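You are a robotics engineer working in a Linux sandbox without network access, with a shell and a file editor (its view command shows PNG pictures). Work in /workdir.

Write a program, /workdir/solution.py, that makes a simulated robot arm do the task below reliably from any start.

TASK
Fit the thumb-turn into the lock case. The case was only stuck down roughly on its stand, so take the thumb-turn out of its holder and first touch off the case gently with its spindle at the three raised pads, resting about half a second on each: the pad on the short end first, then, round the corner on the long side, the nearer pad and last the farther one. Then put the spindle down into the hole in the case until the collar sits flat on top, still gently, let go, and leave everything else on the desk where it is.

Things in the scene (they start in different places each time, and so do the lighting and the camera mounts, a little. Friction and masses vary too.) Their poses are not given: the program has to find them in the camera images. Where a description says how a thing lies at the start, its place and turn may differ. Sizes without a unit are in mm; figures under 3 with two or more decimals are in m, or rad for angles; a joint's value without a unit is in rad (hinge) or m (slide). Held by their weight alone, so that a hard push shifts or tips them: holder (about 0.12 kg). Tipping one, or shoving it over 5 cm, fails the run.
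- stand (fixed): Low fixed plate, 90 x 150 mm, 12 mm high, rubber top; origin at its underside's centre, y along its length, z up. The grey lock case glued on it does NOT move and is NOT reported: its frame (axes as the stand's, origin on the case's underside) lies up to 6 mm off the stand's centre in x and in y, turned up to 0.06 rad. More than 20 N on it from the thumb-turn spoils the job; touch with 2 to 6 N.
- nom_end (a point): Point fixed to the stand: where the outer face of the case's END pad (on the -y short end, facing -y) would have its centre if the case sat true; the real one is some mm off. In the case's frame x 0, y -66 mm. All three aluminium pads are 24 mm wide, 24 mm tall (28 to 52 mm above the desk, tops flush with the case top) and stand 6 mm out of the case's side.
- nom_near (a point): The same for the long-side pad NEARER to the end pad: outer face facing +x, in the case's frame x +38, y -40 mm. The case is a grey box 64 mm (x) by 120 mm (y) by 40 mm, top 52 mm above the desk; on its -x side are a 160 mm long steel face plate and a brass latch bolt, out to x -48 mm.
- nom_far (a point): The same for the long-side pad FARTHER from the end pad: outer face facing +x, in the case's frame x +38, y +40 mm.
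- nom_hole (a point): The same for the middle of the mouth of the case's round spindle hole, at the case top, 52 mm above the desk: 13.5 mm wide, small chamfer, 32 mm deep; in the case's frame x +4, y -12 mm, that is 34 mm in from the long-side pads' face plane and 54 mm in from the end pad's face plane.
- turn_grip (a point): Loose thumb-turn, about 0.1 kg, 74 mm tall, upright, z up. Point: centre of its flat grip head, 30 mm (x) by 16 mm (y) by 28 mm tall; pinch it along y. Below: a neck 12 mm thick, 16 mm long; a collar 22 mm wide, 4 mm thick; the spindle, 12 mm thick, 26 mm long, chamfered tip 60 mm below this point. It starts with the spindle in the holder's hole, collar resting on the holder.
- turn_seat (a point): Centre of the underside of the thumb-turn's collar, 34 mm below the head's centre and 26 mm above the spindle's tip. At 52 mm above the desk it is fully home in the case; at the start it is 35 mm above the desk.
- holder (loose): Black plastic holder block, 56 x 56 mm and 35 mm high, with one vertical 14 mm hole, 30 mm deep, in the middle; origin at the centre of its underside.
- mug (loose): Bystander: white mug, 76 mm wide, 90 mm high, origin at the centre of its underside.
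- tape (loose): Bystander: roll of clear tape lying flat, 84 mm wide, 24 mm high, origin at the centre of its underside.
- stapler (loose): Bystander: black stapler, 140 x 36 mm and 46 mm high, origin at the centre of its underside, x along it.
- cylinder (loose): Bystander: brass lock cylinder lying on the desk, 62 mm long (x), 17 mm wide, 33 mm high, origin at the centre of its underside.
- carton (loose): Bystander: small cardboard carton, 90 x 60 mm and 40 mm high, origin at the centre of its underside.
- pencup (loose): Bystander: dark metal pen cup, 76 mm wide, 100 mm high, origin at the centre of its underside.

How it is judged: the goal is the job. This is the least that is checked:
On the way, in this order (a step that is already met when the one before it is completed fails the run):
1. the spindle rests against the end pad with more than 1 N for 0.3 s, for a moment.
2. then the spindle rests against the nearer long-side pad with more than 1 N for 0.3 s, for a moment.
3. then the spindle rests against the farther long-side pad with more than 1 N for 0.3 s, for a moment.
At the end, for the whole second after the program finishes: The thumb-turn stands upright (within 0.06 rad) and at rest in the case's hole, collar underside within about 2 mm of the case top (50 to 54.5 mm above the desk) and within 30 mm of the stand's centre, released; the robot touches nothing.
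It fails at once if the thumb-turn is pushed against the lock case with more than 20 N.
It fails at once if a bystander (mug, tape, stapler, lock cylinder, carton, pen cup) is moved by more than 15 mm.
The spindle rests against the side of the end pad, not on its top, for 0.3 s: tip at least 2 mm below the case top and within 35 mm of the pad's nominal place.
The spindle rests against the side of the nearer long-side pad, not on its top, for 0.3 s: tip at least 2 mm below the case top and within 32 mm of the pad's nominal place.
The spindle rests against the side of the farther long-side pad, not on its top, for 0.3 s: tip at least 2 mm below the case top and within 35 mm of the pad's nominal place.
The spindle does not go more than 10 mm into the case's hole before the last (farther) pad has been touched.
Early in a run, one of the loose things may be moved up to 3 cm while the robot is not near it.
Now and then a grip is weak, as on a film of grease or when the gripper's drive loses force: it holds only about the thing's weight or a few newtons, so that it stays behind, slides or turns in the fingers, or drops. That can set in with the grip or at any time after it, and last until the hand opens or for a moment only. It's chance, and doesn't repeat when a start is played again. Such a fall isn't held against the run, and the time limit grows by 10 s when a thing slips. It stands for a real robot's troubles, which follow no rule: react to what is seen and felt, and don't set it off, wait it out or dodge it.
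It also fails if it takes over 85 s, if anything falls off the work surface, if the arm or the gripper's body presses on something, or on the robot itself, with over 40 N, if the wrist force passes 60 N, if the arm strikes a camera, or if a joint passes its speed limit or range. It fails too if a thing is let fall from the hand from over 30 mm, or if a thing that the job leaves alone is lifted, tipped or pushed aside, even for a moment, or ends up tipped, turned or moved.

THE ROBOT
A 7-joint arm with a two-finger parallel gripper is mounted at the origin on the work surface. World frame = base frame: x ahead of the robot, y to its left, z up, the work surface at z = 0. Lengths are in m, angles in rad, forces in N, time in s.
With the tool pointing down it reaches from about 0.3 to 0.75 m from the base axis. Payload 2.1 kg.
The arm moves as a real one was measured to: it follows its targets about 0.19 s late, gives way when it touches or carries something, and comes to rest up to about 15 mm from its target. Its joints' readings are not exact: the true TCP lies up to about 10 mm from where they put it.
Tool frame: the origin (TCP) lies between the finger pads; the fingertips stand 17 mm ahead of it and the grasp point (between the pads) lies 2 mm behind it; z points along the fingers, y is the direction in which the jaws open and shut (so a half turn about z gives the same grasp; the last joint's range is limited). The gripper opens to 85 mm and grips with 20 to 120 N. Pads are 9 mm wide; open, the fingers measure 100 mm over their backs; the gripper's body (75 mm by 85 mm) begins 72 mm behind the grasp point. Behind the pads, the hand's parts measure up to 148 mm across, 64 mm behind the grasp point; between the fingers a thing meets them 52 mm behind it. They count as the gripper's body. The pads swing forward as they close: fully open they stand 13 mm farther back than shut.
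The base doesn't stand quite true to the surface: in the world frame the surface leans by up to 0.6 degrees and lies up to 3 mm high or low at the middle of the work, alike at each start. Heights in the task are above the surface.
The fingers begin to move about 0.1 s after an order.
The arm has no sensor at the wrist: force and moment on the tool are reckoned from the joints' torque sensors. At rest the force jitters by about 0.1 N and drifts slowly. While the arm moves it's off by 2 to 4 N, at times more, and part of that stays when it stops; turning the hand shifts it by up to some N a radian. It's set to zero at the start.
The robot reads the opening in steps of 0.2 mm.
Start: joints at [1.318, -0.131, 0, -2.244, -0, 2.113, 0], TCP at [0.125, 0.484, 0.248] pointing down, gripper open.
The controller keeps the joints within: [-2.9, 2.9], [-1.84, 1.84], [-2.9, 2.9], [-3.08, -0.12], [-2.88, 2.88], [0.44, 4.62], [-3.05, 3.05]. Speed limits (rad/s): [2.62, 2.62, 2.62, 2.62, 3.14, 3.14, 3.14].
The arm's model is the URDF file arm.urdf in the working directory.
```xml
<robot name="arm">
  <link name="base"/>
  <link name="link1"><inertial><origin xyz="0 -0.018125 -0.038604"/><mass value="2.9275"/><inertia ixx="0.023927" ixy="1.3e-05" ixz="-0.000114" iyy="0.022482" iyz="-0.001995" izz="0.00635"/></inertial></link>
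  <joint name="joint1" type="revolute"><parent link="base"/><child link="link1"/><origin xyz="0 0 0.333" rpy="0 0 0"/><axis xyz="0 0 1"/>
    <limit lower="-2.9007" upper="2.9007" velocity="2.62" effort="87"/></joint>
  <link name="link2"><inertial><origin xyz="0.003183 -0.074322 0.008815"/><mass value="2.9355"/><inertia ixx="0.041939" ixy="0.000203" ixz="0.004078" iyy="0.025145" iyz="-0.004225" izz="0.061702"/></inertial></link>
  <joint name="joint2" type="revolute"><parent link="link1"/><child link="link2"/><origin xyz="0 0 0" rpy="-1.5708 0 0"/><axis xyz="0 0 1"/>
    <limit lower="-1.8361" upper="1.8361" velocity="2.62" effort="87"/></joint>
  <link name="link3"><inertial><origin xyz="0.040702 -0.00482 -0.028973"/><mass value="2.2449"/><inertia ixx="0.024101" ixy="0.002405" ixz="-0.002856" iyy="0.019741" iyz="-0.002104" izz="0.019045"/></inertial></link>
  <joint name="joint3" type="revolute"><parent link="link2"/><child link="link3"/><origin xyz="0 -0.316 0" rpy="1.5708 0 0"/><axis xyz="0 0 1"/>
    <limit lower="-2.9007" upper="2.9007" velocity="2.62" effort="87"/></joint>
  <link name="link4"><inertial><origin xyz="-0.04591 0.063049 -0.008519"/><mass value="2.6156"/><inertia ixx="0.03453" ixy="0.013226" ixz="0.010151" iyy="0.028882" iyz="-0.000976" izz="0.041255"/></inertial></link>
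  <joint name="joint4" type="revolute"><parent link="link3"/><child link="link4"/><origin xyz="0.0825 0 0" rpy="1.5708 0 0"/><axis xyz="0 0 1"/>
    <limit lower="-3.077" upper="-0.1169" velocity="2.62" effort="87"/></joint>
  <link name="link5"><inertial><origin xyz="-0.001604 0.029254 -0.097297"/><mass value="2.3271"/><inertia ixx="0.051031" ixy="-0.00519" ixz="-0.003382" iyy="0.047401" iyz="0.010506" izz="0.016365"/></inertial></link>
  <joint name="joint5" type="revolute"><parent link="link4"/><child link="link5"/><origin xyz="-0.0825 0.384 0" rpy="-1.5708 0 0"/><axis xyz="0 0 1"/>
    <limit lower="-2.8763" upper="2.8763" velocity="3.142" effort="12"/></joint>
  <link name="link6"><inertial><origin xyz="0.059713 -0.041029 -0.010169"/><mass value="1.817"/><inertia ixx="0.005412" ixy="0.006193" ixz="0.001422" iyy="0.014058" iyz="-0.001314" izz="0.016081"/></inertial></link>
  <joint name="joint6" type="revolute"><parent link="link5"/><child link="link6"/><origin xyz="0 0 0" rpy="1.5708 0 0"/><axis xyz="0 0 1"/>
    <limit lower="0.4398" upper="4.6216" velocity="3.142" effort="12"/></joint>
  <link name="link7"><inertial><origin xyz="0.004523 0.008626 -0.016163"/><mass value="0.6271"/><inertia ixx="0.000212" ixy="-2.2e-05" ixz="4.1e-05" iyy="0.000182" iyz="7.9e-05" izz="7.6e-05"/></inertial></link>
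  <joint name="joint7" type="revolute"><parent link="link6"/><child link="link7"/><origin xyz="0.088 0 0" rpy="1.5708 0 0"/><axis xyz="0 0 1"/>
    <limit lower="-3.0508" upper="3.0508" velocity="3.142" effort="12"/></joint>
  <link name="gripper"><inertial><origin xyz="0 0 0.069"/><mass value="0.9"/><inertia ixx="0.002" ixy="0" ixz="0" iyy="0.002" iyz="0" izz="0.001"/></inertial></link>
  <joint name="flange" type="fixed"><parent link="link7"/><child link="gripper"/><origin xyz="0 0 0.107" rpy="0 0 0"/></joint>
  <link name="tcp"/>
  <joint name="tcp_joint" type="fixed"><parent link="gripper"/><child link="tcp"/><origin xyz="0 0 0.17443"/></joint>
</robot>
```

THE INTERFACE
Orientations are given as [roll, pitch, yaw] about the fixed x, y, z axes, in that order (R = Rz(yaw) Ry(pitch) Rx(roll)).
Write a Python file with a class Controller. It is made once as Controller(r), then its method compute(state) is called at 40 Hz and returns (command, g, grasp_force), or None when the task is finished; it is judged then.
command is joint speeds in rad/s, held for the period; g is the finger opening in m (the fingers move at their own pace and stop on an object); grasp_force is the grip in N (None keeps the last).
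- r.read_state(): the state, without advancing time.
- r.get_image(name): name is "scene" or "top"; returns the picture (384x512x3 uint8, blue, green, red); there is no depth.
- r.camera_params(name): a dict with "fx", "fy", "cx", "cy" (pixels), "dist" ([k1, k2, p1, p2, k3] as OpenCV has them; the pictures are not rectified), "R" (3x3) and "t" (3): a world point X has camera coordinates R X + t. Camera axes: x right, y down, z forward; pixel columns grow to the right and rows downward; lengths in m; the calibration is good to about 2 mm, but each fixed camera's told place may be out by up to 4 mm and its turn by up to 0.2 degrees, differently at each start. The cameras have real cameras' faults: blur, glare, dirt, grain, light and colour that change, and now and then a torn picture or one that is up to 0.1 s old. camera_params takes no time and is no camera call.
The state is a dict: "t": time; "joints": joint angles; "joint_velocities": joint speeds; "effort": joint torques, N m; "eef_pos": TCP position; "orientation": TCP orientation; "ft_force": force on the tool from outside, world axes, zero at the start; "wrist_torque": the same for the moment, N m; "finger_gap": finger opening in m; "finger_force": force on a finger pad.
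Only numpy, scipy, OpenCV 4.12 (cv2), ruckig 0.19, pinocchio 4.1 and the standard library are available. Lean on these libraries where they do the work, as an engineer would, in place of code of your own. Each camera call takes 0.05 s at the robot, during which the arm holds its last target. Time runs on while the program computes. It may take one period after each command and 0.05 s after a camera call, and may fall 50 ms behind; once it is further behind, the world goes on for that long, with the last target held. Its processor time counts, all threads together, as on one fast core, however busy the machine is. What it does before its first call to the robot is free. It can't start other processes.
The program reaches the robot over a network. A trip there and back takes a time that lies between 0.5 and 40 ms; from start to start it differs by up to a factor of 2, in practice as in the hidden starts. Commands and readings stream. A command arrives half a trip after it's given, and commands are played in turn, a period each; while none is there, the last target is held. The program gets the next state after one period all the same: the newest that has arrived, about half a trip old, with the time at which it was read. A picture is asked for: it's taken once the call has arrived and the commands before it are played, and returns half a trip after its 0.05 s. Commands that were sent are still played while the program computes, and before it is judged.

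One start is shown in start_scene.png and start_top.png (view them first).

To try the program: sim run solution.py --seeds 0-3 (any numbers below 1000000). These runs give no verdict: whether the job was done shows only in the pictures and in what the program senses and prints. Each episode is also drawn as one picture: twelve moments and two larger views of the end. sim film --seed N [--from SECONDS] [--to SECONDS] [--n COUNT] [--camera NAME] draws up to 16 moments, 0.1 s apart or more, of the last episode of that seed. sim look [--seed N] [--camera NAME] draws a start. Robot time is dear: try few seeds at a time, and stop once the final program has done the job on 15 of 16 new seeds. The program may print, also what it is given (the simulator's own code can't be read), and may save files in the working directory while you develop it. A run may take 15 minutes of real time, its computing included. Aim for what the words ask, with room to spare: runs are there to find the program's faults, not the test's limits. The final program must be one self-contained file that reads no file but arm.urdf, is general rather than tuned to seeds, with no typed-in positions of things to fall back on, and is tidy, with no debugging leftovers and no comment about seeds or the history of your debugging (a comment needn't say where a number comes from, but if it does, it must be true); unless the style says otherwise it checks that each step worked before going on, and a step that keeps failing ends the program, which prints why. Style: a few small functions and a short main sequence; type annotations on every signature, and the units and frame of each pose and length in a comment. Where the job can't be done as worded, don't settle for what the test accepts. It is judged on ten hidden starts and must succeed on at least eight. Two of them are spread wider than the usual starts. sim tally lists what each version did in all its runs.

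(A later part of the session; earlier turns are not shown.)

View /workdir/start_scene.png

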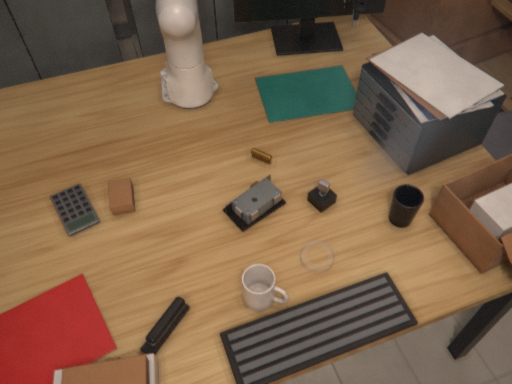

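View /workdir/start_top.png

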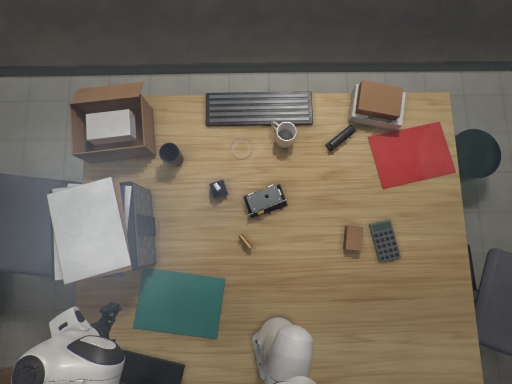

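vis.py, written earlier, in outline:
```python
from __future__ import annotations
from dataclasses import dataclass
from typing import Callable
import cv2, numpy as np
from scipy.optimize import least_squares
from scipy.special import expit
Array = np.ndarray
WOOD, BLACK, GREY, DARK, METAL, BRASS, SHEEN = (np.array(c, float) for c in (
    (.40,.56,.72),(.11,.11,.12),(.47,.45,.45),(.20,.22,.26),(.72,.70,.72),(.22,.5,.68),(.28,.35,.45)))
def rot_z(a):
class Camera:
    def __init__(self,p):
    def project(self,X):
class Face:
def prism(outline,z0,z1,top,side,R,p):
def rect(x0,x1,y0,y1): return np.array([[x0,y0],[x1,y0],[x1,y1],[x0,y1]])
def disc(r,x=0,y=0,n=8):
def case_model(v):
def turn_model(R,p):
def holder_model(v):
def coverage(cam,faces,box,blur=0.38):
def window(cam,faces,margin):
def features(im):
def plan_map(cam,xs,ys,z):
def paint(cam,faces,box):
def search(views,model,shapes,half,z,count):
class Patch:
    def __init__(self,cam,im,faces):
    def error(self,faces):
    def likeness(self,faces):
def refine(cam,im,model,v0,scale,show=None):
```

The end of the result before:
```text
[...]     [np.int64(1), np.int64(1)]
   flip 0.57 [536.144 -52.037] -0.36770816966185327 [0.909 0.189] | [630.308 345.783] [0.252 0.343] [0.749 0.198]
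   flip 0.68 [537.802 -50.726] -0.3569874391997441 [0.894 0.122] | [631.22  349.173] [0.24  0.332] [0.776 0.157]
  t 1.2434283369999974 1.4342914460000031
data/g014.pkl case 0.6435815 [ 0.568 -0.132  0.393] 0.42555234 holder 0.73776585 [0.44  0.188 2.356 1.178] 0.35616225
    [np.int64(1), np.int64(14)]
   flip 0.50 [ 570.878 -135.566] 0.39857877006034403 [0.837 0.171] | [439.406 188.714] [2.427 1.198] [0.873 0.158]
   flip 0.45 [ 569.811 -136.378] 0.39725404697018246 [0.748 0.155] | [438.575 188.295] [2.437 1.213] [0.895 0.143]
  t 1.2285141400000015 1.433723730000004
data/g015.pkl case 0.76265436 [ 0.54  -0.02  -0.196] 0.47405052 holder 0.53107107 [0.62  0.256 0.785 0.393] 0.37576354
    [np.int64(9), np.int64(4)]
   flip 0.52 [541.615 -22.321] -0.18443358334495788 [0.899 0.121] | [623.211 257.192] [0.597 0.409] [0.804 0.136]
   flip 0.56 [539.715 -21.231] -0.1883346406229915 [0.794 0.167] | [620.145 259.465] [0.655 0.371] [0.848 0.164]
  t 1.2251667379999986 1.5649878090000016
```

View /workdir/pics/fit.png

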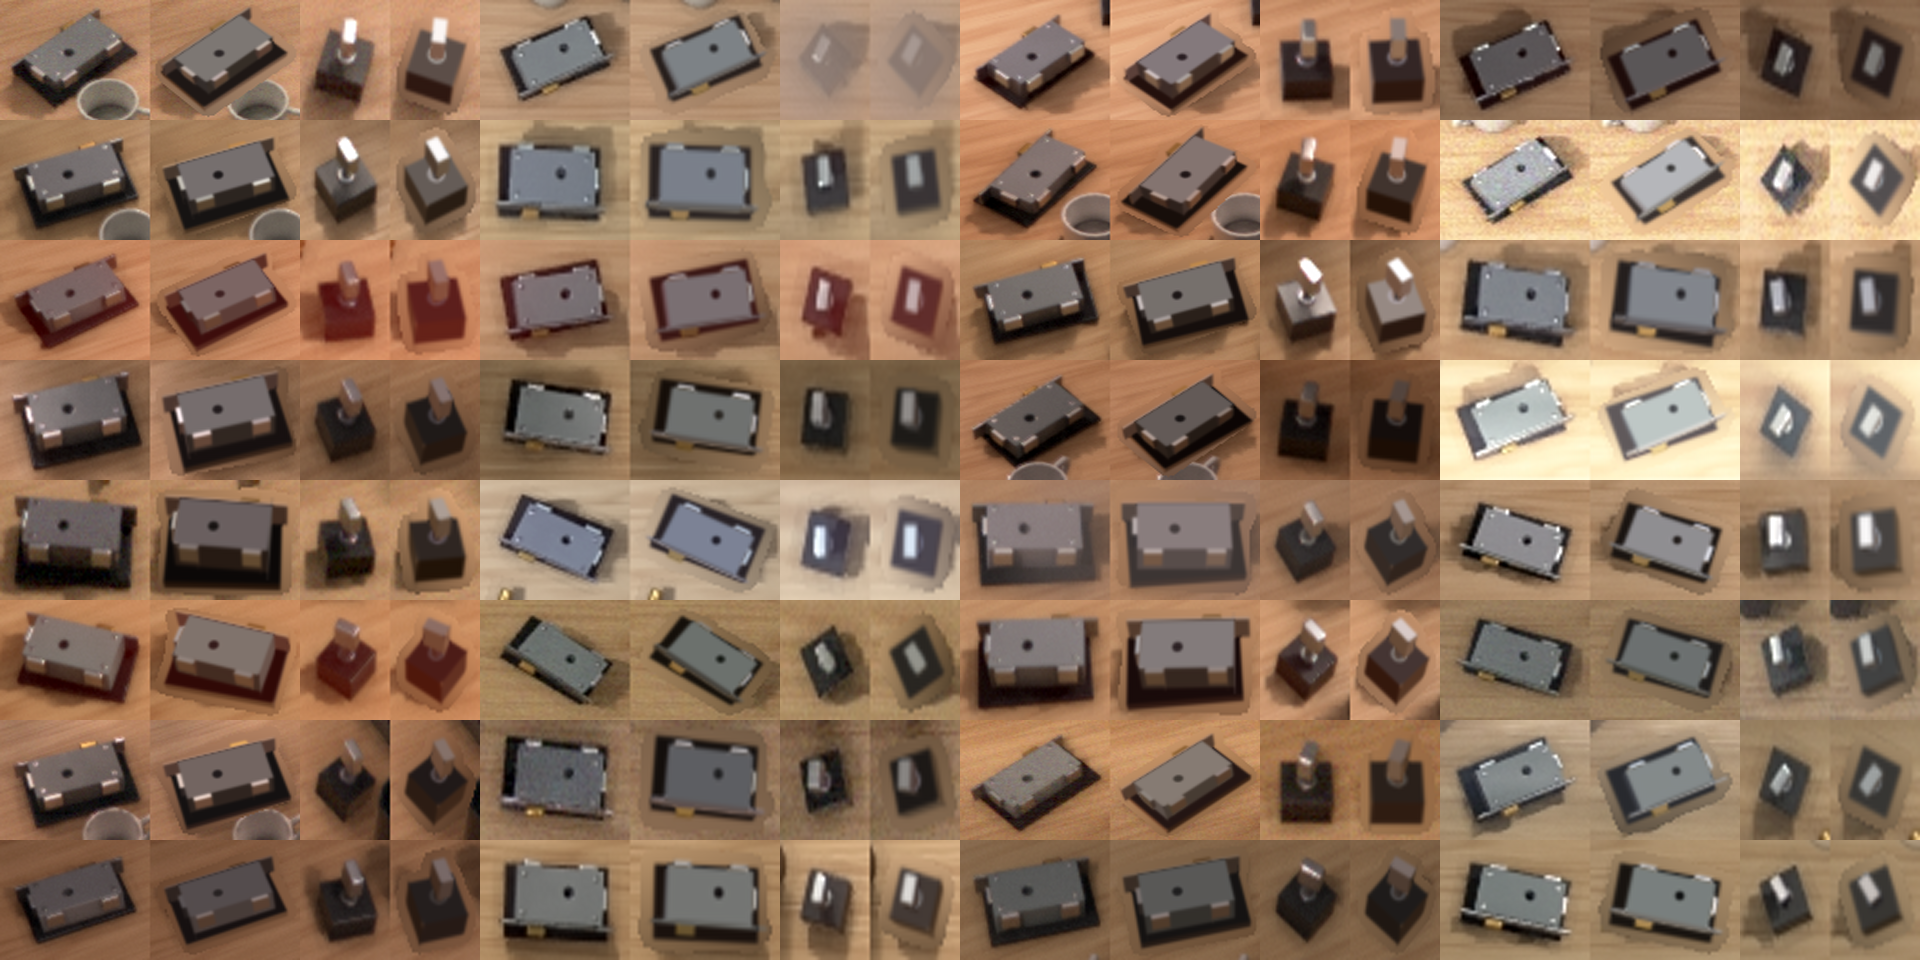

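```bash
cd /workdir; mkdir -p log; cat > e1_body.py <<'E'
import pinocchio as pin, pickle
from scipy.spatial.transform import Rotation
DT=.025
class Controller:
    def __init__(s,r):
        s.m=pin.buildModelFromUrdf('arm.urdf'); s.d=s.m.createData(); s.f=s.m.getFrameId('tcp')
        s.r=r; s.st=r.read_state(); s.q=np.array(s.st['joints']); s.g=.085; s.log=[]; s.pics=[]; s.tag=''
        s.gen=s.main()
    def fk(s,q):
        pin.framesForwardKinematics(s.m,s.d,q); return s.d.oMf[s.f].copy()
    def ik(s,p,R):
        q=s.q.copy()
        for _ in range(3):
            T=s.fk(q); e=np.r_[p-T.translation,pin.log3(R@T.rotation.T)]
            J=pin.computeFrameJacobian(s.m,s.d,q,s.f,pin.LOCAL_WORLD_ALIGNED); q=q+np.linalg.pinv(J)@e
        return q
    def move(s,p,yaw,T,lin=False):
        T0=s.fk(s.q); R=rot_z(yaw)@np.diag([1.,-1,-1]); w=pin.log3(R@T0.rotation.T); n=int(T/DT)
        for i in range(1,n+1):
            u=i/n; u=u if lin else u**3*(10-15*u+6*u*u)
            yield s.ik(T0.translation+u*(np.array(p)-T0.translation),pin.exp3(w*u)@T0.rotation)
    def wait(s,T):
        for i in range(int(T/DT)): yield s.q
    def snap(s):
        s.pics.append(dict(st=s.st,scene=[s.r.get_image('scene') for _ in range(2)],top=[s.r.get_image('top') for _ in range(2)]))
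    def main(s):
        views=[(Camera(s.r.camera_params(n)),(np.median([s.r.get_image(n) for _ in range(3)],0)/255).astype(np.float32)) for n in('scene','top')]
        h=search(views,holder_model,[(a,b) for a in np.arange(4)*np.pi/4 for b in np.arange(4)*np.pi/8],.056,.04,2)[0][1]
        s.snap(); x,y=h[:2]
        yield from s.move([x,y,.2],0,2.5); yield from s.wait(1); s.snap()
        for g,z,yaw in((.085,.125,0),(.045,.125,0),(0,.125,0),(.045,.125,.6),(.045,.125,-.6),(.045,.125,1.57),(0,.125,1.57)):
            s.g=g; yield from s.move([x,y,z],yaw,1.5); yield from s.wait(.6); s.snap()
        p=np.array([.55,-.05,.15]); yield from s.move(p,0,2.5); yield from s.wait(1);s.snap()
        s.tag='slow'
        for d in([0,.04,0],[0,-.04,0],[.04,0,0],[-.04,0,0],[0,0,-.04],[0,0,.04]):
            p=p+d; yield from s.move(p,0,4,True); yield from s.wait(1)
        pickle.dump(dict(log=s.log,pics=s.pics,cams={n:s.r.camera_params(n) for n in('scene','top')}),open('log/e1.pkl','wb'))
    def compute(s,st):
        s.st=st; q=next(s.gen,None)
        if q is None: return None
        v=(q-s.q)/DT; s.q=q; s.log.append(dict(st,qt=q,pt=s.fk(q).translation,tag=s.tag)); return v,s.g,40
E
cat vis.py e1_body.py > e1.py; sim run e1.py --seeds 1; python -c "import matplotlib"; cat > p1.py <<'E'
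import pickle,numpy as np,cv2
from vis import *
d=pickle.load(open('log/e1.pkl','rb'))
rows=[]
for n,h in(('scene',55),('top',55)):
    c=Camera(d['cams'][n]); ims=[]
    for p in d['pics']:
        u,v=c.project(p['st']['eef_pos'])[0]; M=np.array([[1,0,-u+h],[0,1,-v+h*1.2]])*384/(2*h)
        im=cv2.warpAffine(np.mean(p[n],0).astype(np.uint8),M,(384,384),flags=cv2.INTER_CUBIC); cv2.circle(im,(192,230),2,(0,255,0),-1); ims.append(im)
    rows+=[np.hstack(ims[:5]),np.hstack(ims[5:])]
cv2.imwrite('pics/e1.png',np.vstack(rows))
E
python p1.py
```

View /workdir/pics/e1.png

```text
seed 1: ran (55.42 s, 0.24 s of it while the program computed)
  peaks (forces smoothed over 0.04 s; joint_speed as a share of its limit): {'wrist_N': 0.93, 'joint_speed': 0.66}
seed 1 drawn, picture: /workdir/pics/film_17_1.png
1 run
Traceback (most recent call last):
  File "<string>", line 1, in <module>
    import matplotlib
ModuleNotFoundError: No module named 'matplotlib'
```

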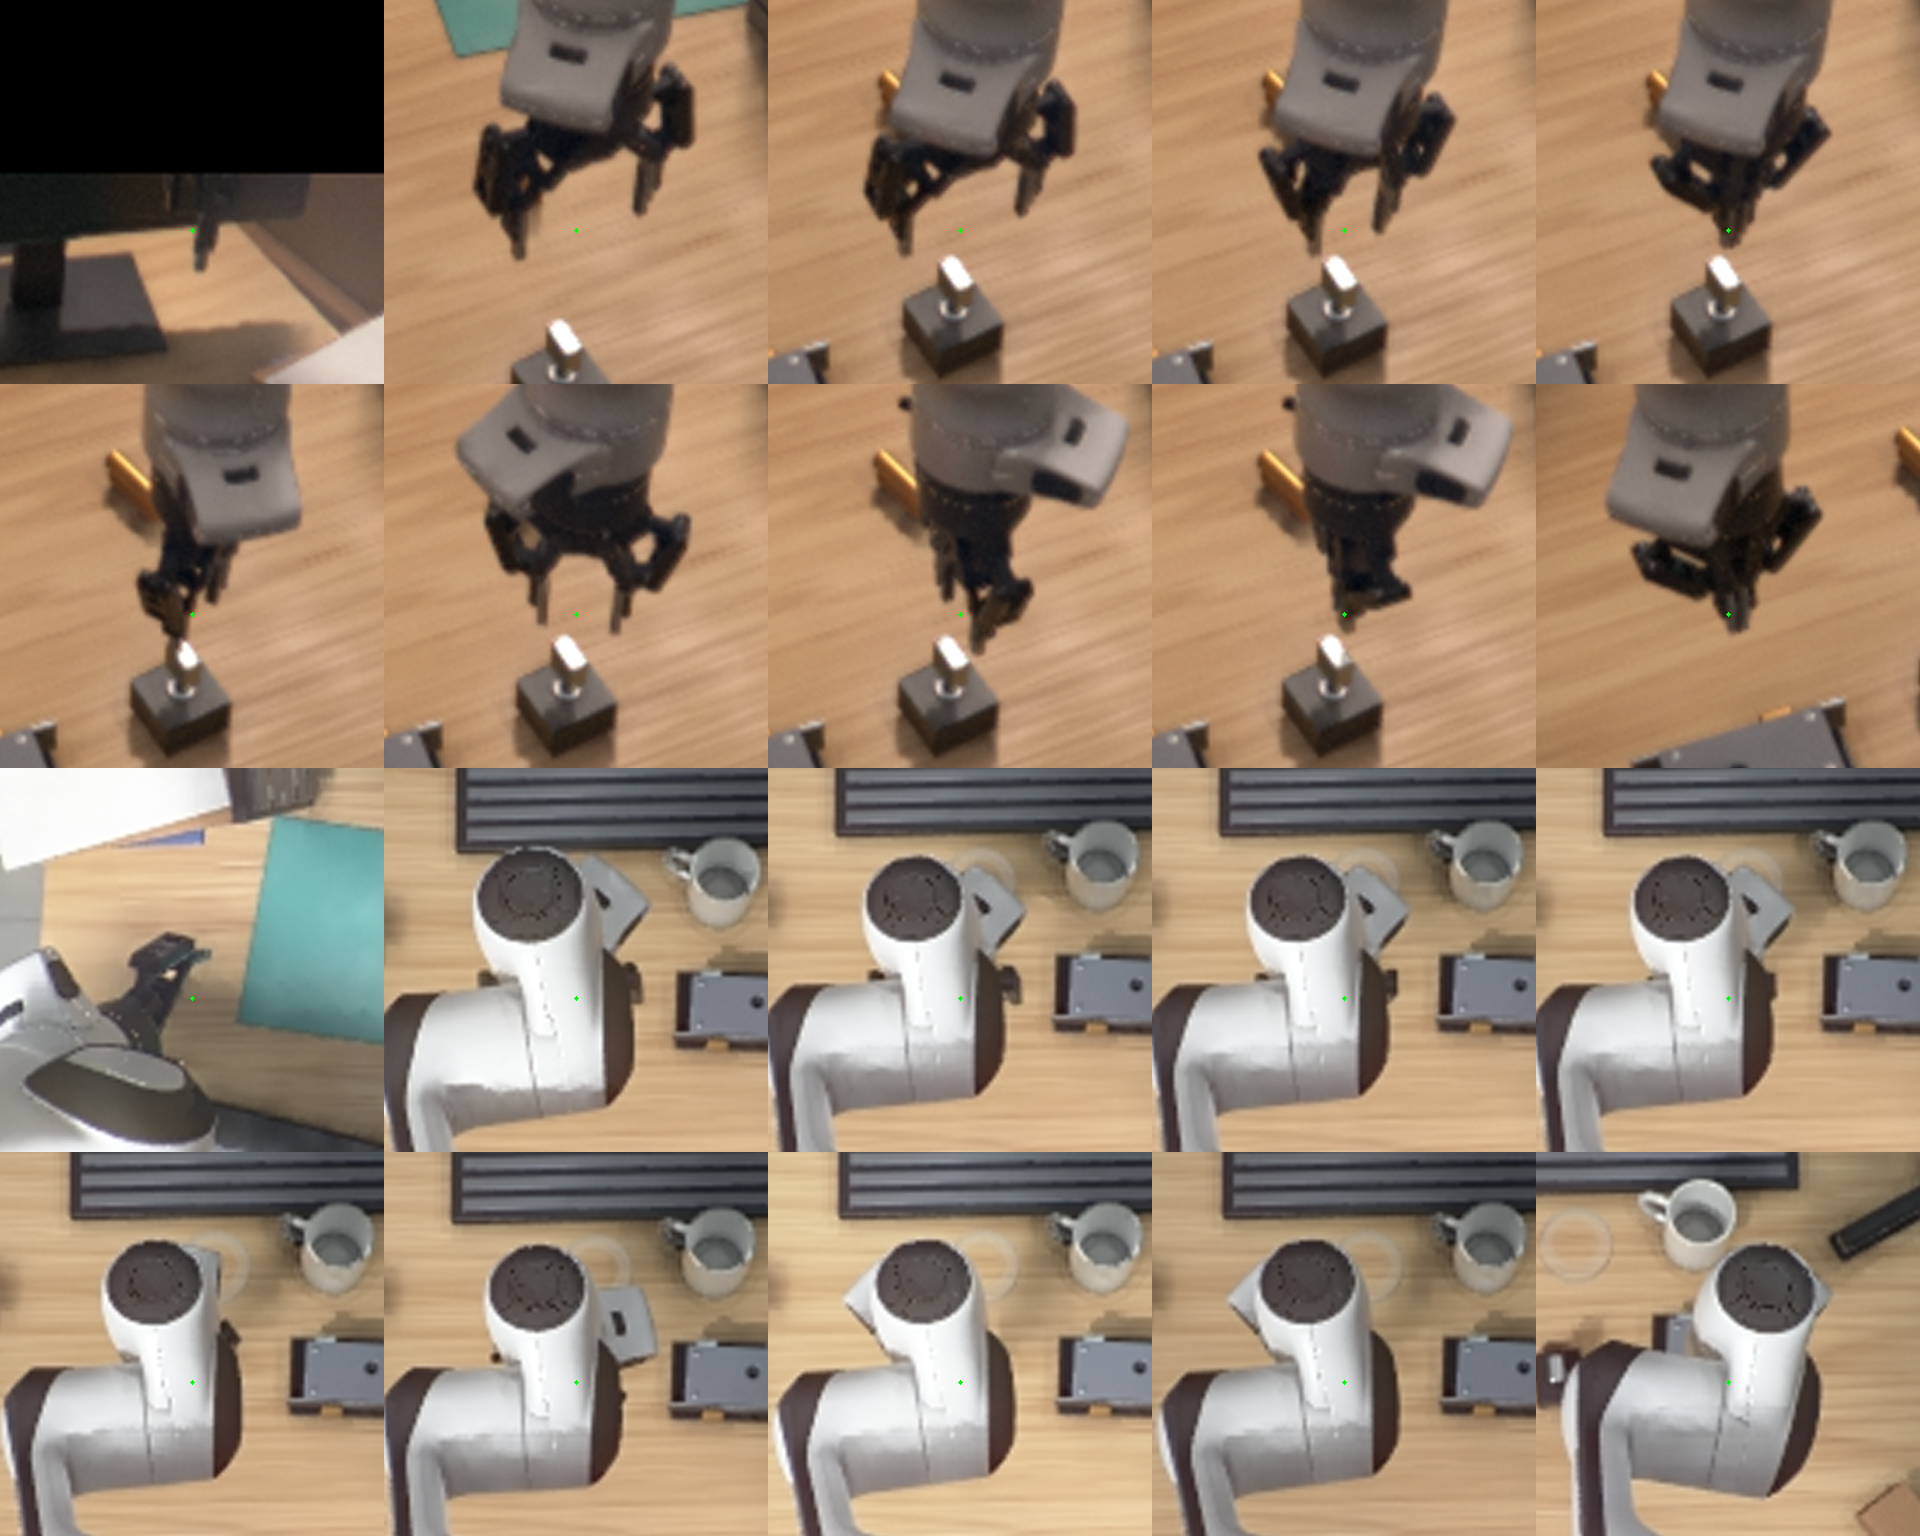

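```bash
cd /workdir; cat > plot.py <<'E'
import numpy as np,cv2
COL=[(0,0,220),(0,160,0),(220,0,0),(0,160,200),(200,0,200),(200,160,0),(0,0,0)]
def plot(t,panels,fn,W=1800,H=260,marks=()):
    out=[]
    for name,Y in panels:
        Y=np.array(Y,float).reshape(len(t),-1); im=np.full((H,W,3),255,np.uint8); lo,hi=np.nanmin(Y),np.nanmax(Y)+1e-9
        X=lambda x:50+(np.array(x)-t[0])/(t[-1]-t[0])*(W-60); F=lambda y:H-15-(y-lo)/(hi-lo)*(H-30)
        st=10**np.floor(np.log10((hi-lo)/3)); st*= 5 if (hi-lo)/st>20 else 2 if (hi-lo)/st>10 else 1
        for y in np.arange(np.ceil(lo/st)*st,hi,st):
            cv2.line(im,(50,int(F(y))),(W,int(F(y))),(225,)*3); cv2.putText(im,'%g'%round(y,4),(0,int(F(y))+4),0,.4,(0,0,0))
        for x in np.arange(np.ceil(t[0]),t[-1],1 if t[-1]-t[0]<40 else 2):
            cv2.line(im,(int(X(x)),0),(int(X(x)),H),(225,)*3); cv2.putText(im,'%d'%x,(int(X(x)),H-2),0,.4,(0,0,0))
        for k in range(Y.shape[1]): cv2.polylines(im,[(np.c_[X(t),F(Y[:,k])]*16).astype(np.int32)],False,COL[k],1,cv2.LINE_AA,4)
        cv2.putText(im,name,(60,14),0,.55,(0,0,0)); out.append(im)
    cv2.imwrite(fn,np.vstack(out))
E
cat > p2.py <<'E'
import pickle;from plot import *
from scipy.spatial.transform import Rotation as Ro
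L=pickle.load(open('log/e1.pkl','rb'))['log']; g=lambda k:np.array([l[k] for l in L]); t=g('t')
p=g('eef_pos')*1000;pt=g('pt')*1000
plot(t,[('pos-target',np.clip(p-pt,-20,20)),('q-qt mrad',np.clip((g('joints')-g('qt'))*1000,-30,30)),('F',g('ft_force')),('M',g('wrist_torque')),('tilt',Ro.from_euler('xyz',g('orientation')).as_matrix()[:,:2,2]),('gap',g('finger_gap'))],'pics/p.png',H=300)
E
python p2.py
```

View /workdir/pics/p.png

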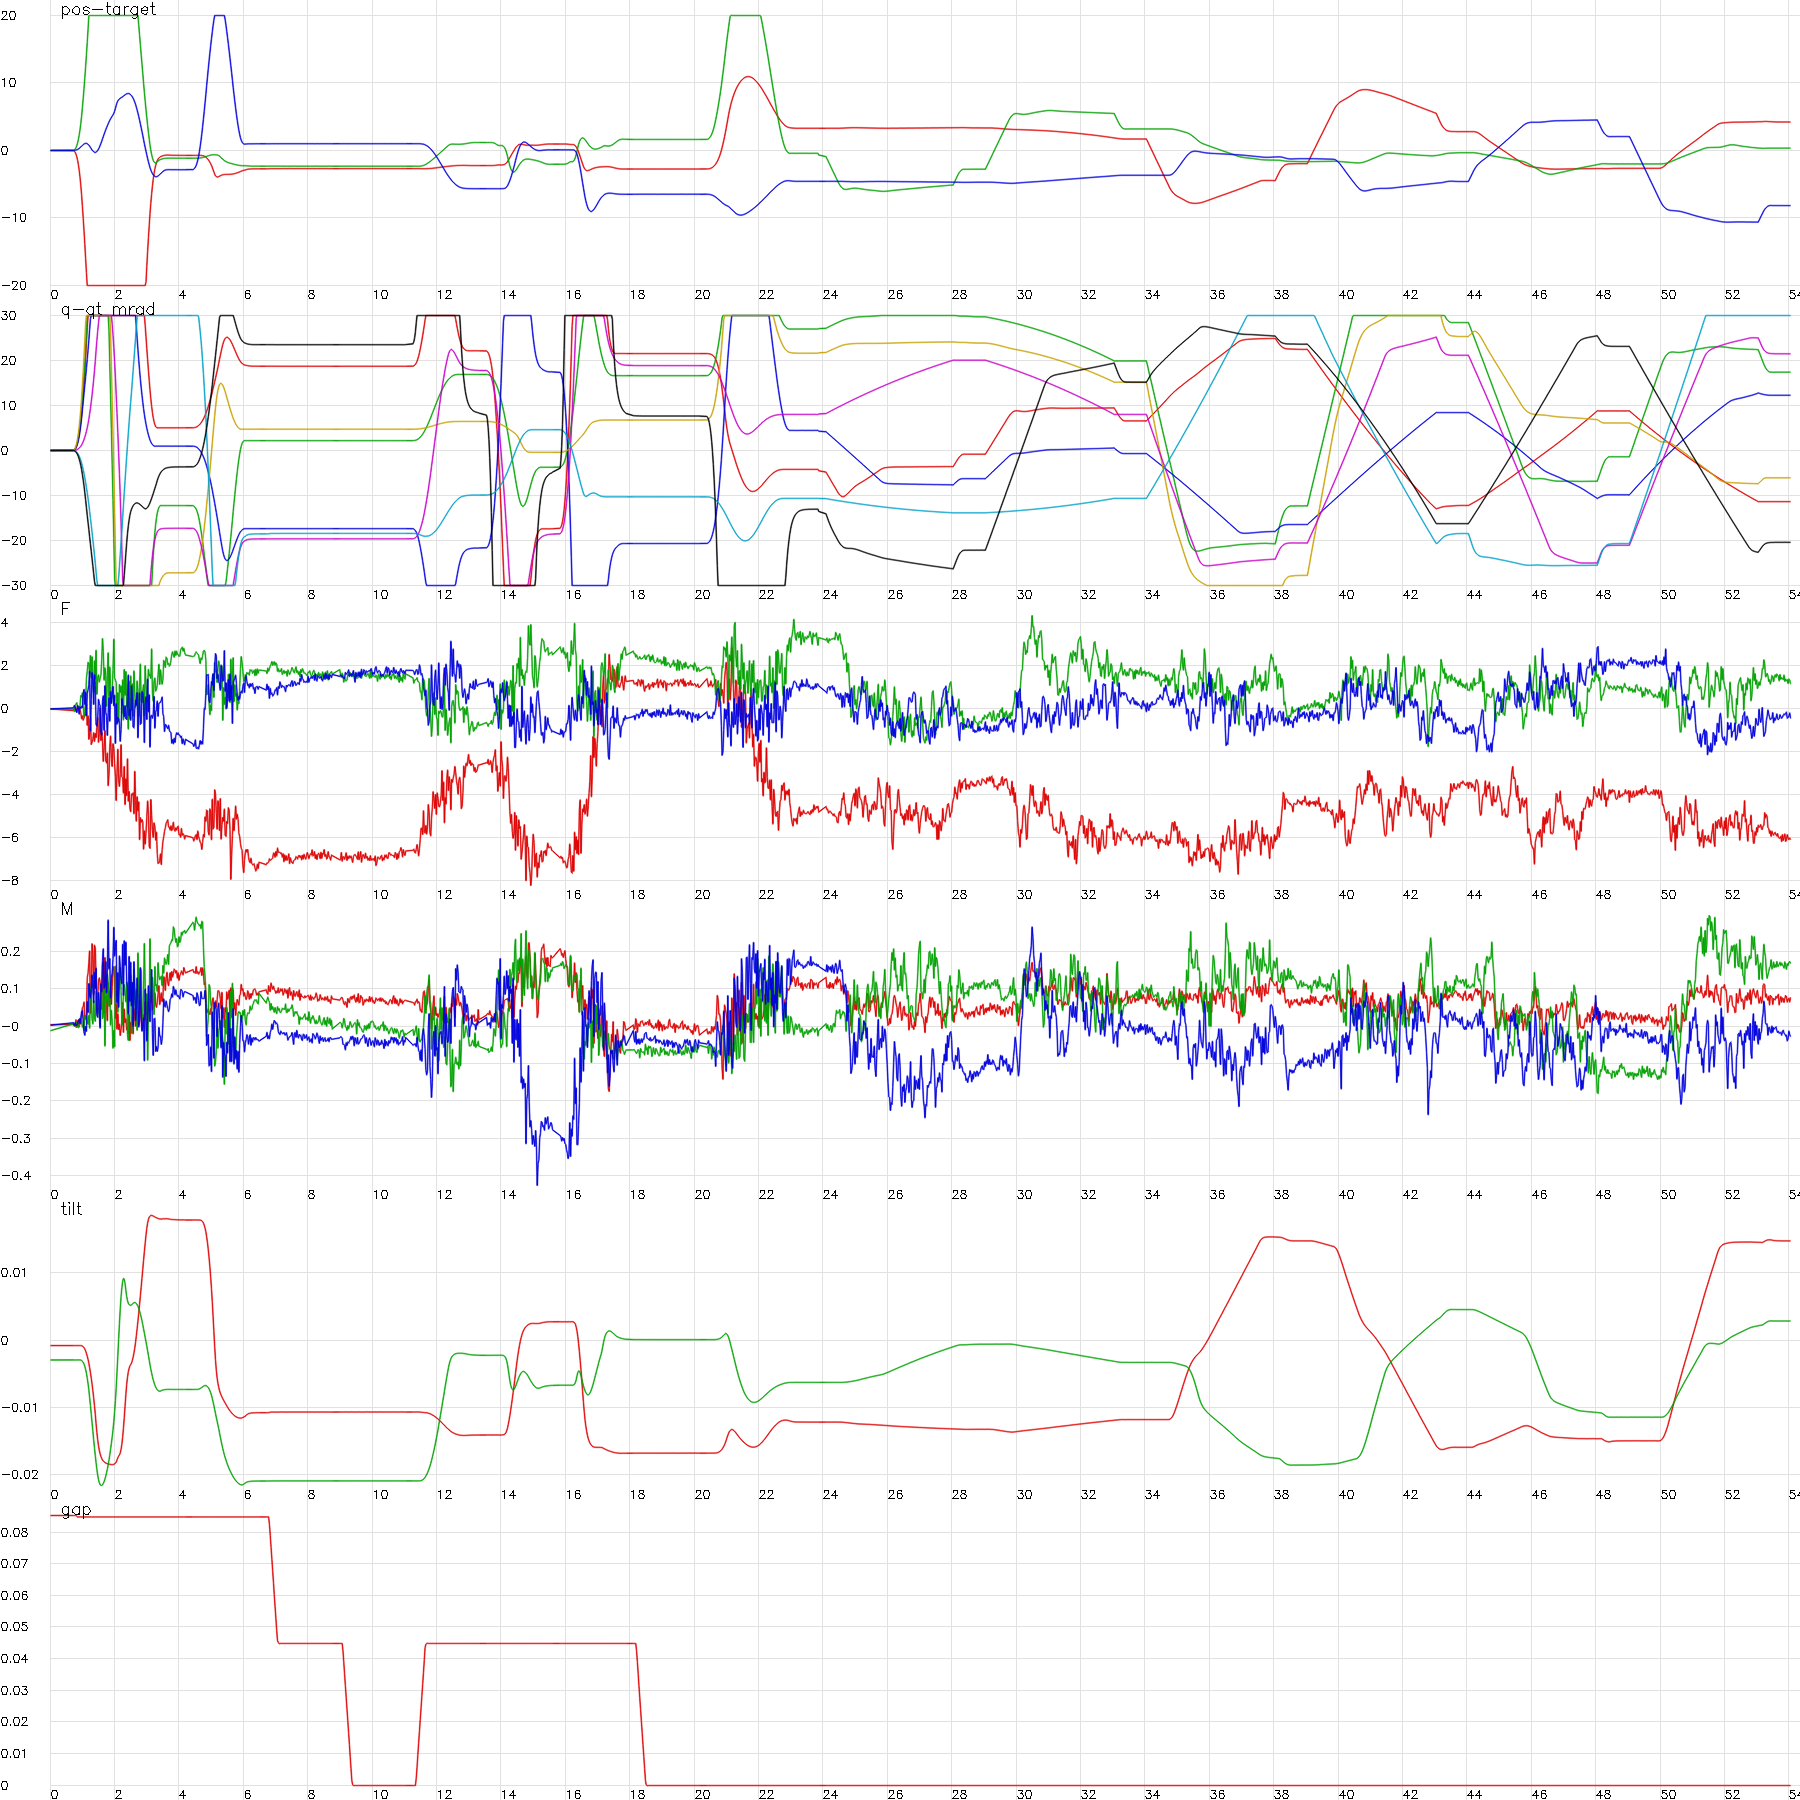

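```bash
cd /workdir; cat > ident.py <<'E'
import pickle,pinocchio as pin;from plot import *
from scipy.optimize import least_squares
from scipy.signal import savgol_filter
np.set_printoptions(precision=3,suppress=True,linewidth=200)
L=pickle.load(open('log/e1.pkl','rb'))['log']; g=lambda k:np.array([l[k] for l in L]); t=g('t')
m=pin.buildModelFromUrdf('arm.urdf');d=m.createData();f=m.getFrameId('tcp')
q=g('joints');qt=g('qt');print('q noise',q[290:400].std(0),np.unique(np.round(np.diff(t),4),return_counts=True))
v=savgol_filter(q,7,3,1,.025,axis=0);a=savgol_filter(q,7,3,2,.025,axis=0)
ok=np.convolve(np.r_[0,np.diff(t)]>.04,np.ones(11),'same')==0
Ma=np.array([pin.rnea(m,d,*x)-pin.rnea(m,d,x[0],0*x[0],0*x[0]) for x in zip(q,v,a)])
G=np.array([pin.rnea(m,d,x,0*x,0*x).copy() for x in q])
for fr in ('tcp','gripper'):
 J=np.array([pin.computeFrameJacobian(m,d,x,m.getFrameId(fr),pin.LOCAL_WORLD_ALIGNED) for x in q])
 A=np.einsum('nki,nkj->nij',J[:,:3],J[:,:3]);B=np.einsum('nki,nkj->nij',J[:,3:],J[:,3:])
 for lag in (1,2,3):
  e=np.roll(qt,lag,0)-q; mv=(abs(v)>.004)&ok[:,None]; mv[:5]=False
  def tau(x): return e*x[:7]+np.einsum('nij,nj->ni',x[7]*A+x[8]*B,e)-v*x[9:16]-np.einsum('nij,nj->ni',x[16]*A+x[17]*B,v)-Ma-a*x[32]
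  def res(x): return np.r_[(tau(x)-x[18:25]*np.sign(v)-x[25:32])[mv],(x[:7]-[40,30,50,25,35,25,10])*3]
  x0=np.r_[40,30,50,25,35,25,10,400,15,4,6,5,5,3,2,1,37,2,np.ones(7),np.zeros(7),.1]
  s=least_squares(res,x0,loss='soft_l1',f_scale=.1);x=s.x
  print(fr,lag,s.cost,'Kq',x[:7],x[7:9],'D',x[9:18],'fr',x[18:25],'b',x[25:33])
  if fr=='gripper' and lag==2: T=tau(x)
plot(t,[('tau%d'%(i+1),np.c_[T[:,i].clip(-3,3),np.clip(v[:,i]*20,-.5,.5)]) for i in range(7)],'pics/p.png')
E
python ident.py
```

View /workdir/pics/p.png

```text
q noise [0. 0. 0. 0. 0. 0. 0.] (array([0.025, 0.225, 0.233, 0.233, 0.717]), array([2050,    4,    4,    1,    1]))
tcp 1 28.6117182209077 Kq [39.963 29.992 49.967  9.635 34.995 24.999  9.961] [169.441  -1.525] D [ 9.016  6.519 10.206  4.248  5.822  4.949  1.919 22.028 -0.33 ] fr [0.569 0.679 0.592 0.328 0.756 0.66  0.171] b [-0.123 -0.466  0.171  0.222  0.009 -0.159 -0.008  0.138]
tcp 2 27.041686710283457 Kq [39.983 30.004 49.977 11.946 34.997 24.999  7.696] [196.325  -1.192] D [ 7.892  5.908  8.808  4.694  5.11   4.372  1.333 22.379 -0.252] fr [0.608 0.704 0.628 0.385 0.761 0.669 0.129] b [-0.107 -0.508  0.161  0.261  0.01  -0.153 -0.006  0.07 ]
tcp 3 27.285804742539536 Kq [39.99  30.014 49.982 14.146 34.999 24.999  4.273] [212.414  -1.103] D [ 6.836  5.276  7.515  4.94   4.333  3.748  0.687 20.189 -0.227] fr [0.632 0.716 0.653 0.436 0.763 0.673 0.066] b [-0.098 -0.535  0.158  0.286  0.009 -0.149 -0.002  0.019]
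gripper 1 21.198868666785252 Kq [39.883 29.978 49.975 20.675 34.992 24.993  9.991] [212.582   1.564] D [ 9.044  7.33  10.672  6.277  5.879  4.107  1.863 27.477  0.352] fr [0.644 0.838 0.597 0.579 0.721 0.612 0.197] b [-0.207 -0.542  0.066  0.252  0.006 -0.144 -0.015  0.204]
gripper 2 15.920438472895452 Kq [39.964 29.991 49.989 24.646 34.995 24.997  9.973] [263.003   3.873] D [ 8.087  6.921  9.365  6.798  5.185  3.563  1.608 29.472  0.73 ] fr [0.711 0.909 0.648 0.678 0.728 0.626 0.213] b [-0.209 -0.625  0.035  0.312  0.007 -0.134 -0.022  0.151]
gripper 3 13.229665127994279 Kq [39.982 29.999 49.999 24.974 34.997 24.998  9.932] [315.99    7.013] D [ 6.868  6.519  7.777  6.319  4.416  2.936  1.352 29.921  1.112] fr [0.772 0.98  0.706 0.716 0.743 0.652 0.235] b [-0.207 -0.718  0.003  0.373  0.011 -0.124 -0.03   0.084]
```

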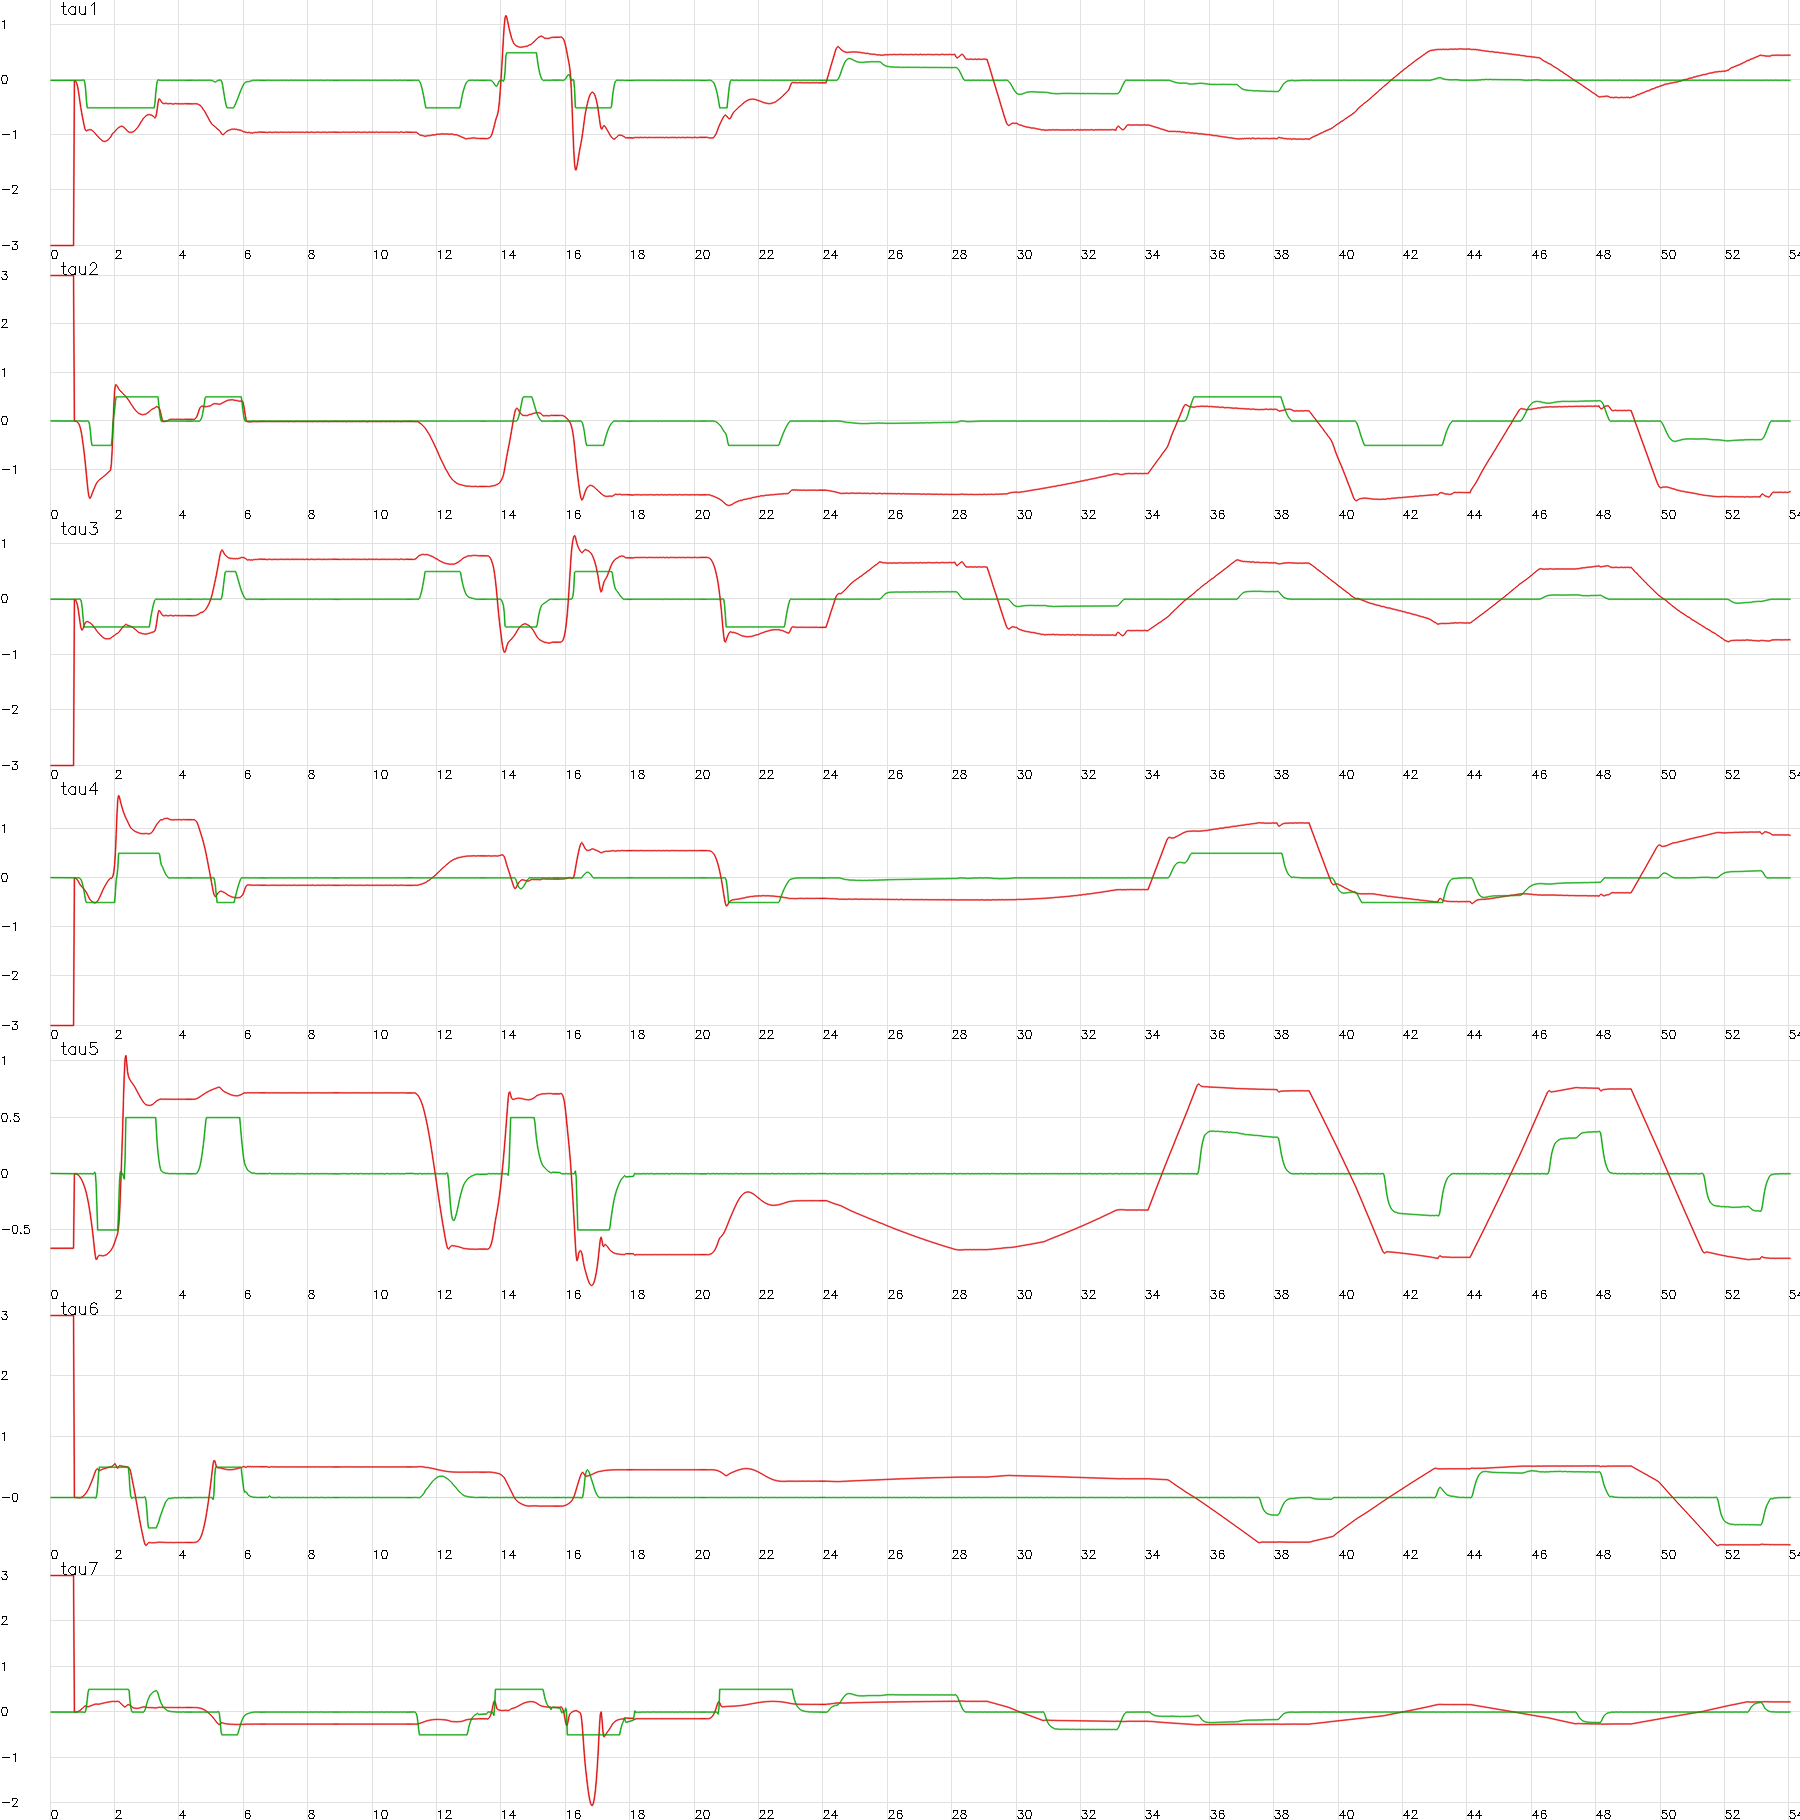

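```bash
cd /workdir; sed -i "s/for fr in ('tcp','gripper')/for fr in ('gripper',)/; s/lag in (1,2,3)/lag in (3,3.5,4,4.5,5,6)/; s/e=np.roll(qt,lag,0)-q;/e=np.roll(qt,int(lag),0)*(1-lag%1)+np.roll(qt,int(lag)+1,0)*(lag%1)-q;/; s/mv\[:5\]=False/mv[:9]=False;mv[(t>16)\&(t<18)]=False/; s/lag==2/lag==4/" ident.py; python ident.py; cat >> ident.py <<'E'
print(q[290:400].std(0)*1e6)
print(np.c_[t,(qt-qt[860])[:,0]*1e3,(q-q[860])[:,0]*1e3,g('joint_velocities')[:,0]][855:905])
print(np.abs(np.array([pin.framesForwardKinematics(m,d,x) or d.oMf[f].translation.copy() for x in q])-g('eef_pos')).max(0))
E
python ident.py | tail -53
```

```text
q noise [0. 0. 0. 0. 0. 0. 0.] (array([0.025, 0.225, 0.233, 0.233, 0.717]), array([2050,    4,    4,    1,    1]))
gripper 3 4.438112796913083 Kq [39.989 29.988 49.996 24.986 34.999 24.999 10.003] [344.193  12.679] D [ 7.088  6.747  7.801  6.305  4.337  2.858  1.37  33.378  1.904] fr [0.766 1.007 0.736 0.697 0.774 0.728 0.295] b [-0.203 -0.784 -0.007  0.413  0.027 -0.122 -0.031  0.123]
gripper 3.5 3.7496867463108843 Kq [39.995 29.991 49.998 24.996 35.    25.    10.002] [374.923  14.53 ] D [ 6.311  6.539  6.828  6.015  3.961  2.533  1.25  33.065  1.999] fr [0.8   1.046 0.774 0.714 0.783 0.743 0.309] b [-0.205 -0.836 -0.029  0.446  0.03  -0.116 -0.035  0.071]
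gripper 4 4.456414692762455 Kq [40.002 29.995 49.999 25.004 35.    25.    10.002] [403.174  15.978] D [ 5.494  6.321  5.893  5.72   3.592  2.197  1.135 31.842  1.993] fr [0.832 1.083 0.808 0.732 0.79  0.754 0.321] b [-0.209 -0.884 -0.05   0.476  0.032 -0.11  -0.038  0.012]
gripper 4.5 6.200163914298797 Kq [40.005 29.999 49.999 25.007 35.    25.    10.002] [418.276  16.496] D [ 4.781  6.04   5.086  5.398  3.192  1.847  1.017 28.654  1.844] fr [0.853 1.102 0.827 0.744 0.792 0.756 0.325] b [-0.213 -0.908 -0.063  0.49   0.033 -0.106 -0.038 -0.041]
gripper 5 8.849055058721188 Kq [40.007 30.002 49.998 25.007 35.    25.    10.002] [423.769  16.399] D [ 4.156  5.725  4.362  5.058  2.783  1.486  0.898 24.331  1.62 ] fr [0.864 1.108 0.836 0.752 0.791 0.752 0.323] b [-0.216 -0.916 -0.071  0.493  0.034 -0.104 -0.038 -0.094]
gripper 6 13.930272944210959 Kq [40.007 30.004 49.996 25.001 34.999 24.999 10.003] [417.283  15.513] D [ 3.174  5.059  3.135  4.348  1.908  0.756  0.652 13.871  1.132] fr [0.859 1.096 0.831 0.754 0.786 0.742 0.316] b [-0.221 -0.902 -0.071  0.481  0.033 -0.105 -0.037 -0.178]
gripper 6 13.930272944210959 Kq [40.007 30.004 49.996 25.001 34.999 24.999 10.003] [417.283  15.513] D [ 3.174  5.059  3.135  4.348  1.908  0.756  0.652 13.871  1.132] fr [0.859 1.096 0.831 0.754 0.786 0.742 0.316] b [-0.221 -0.902 -0.071  0.481  0.033 -0.105 -0.037 -0.178]
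[  4.686   1.951   5.45    1.803   1.977   2.723 243.8  ]
[[23.708  0.    -0.004  0.001]
 [23.733  0.    -0.    -0.002]
 [23.758  0.    -0.     0.002]
 [23.783  0.     0.001  0.002]
 [23.808  0.    -0.003 -0.002]
 [23.833  0.     0.     0.002]
 [23.858  0.306 -0.006  0.   ]
 [24.083  0.612 -0.001 -0.001]
 [24.108  0.917  0.001  0.   ]
 [24.133  1.223  0.    -0.002]
 [24.158  1.528 -0.001  0.002]
 [24.183  1.833  0.    -0.   ]
 [24.208  2.139 -0.    -0.   ]
 [24.233  2.444 -0.001  0.   ]
 [24.258  2.749 -0.002  0.001]
 [24.283  3.053 -0.001 -0.001]
 [24.308  3.358 -0.001 -0.001]
 [24.333  3.663 -0.004 -0.001]
 [24.358  3.967  0.     0.   ]
 [24.383  4.271 -0.001 -0.001]
 [24.408  4.575  0.001  0.001]
 [24.433  4.879 -0.001 -0.   ]
 [24.458  5.183  0.016  0.002]
 [24.483  5.487  0.058  0.003]
 [24.508  5.791  0.131  0.004]
 [24.533  6.094  0.256  0.006]
 [24.558  6.398  0.437  0.008]
 [24.583  6.701  0.666  0.012]
 [24.608  7.004  0.952  0.012]
 [24.633  7.307  1.282  0.014]
 [24.658  7.61   1.66   0.017]
 [24.683  7.913  2.069  0.019]
 [24.708  8.216  2.512  0.018]
 [24.733  8.518  2.973  0.018]
 [24.758  8.821  3.457  0.02 ]
 [24.783  9.123  3.941  0.019]
 [24.808  9.425  4.439  0.02 ]
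 [24.833  9.727  4.927  0.021]
 [24.858 10.029  5.418  0.019]
 [24.883 10.331  5.899  0.02 ]
 [24.908 10.633  6.375  0.016]
 [24.933 10.935  6.837  0.016]
 [24.958 11.236  7.29   0.019]
 [24.983 11.537  7.737  0.016]
 [25.008 11.839  8.179  0.017]
 [25.033 12.14   8.602  0.016]
 [25.058 12.441  9.027  0.016]
 [25.083 12.742  9.445  0.018]
 [25.108 13.043  9.857  0.017]
 [25.133 13.343 10.269  0.018]]
[0. 0. 0.]
```

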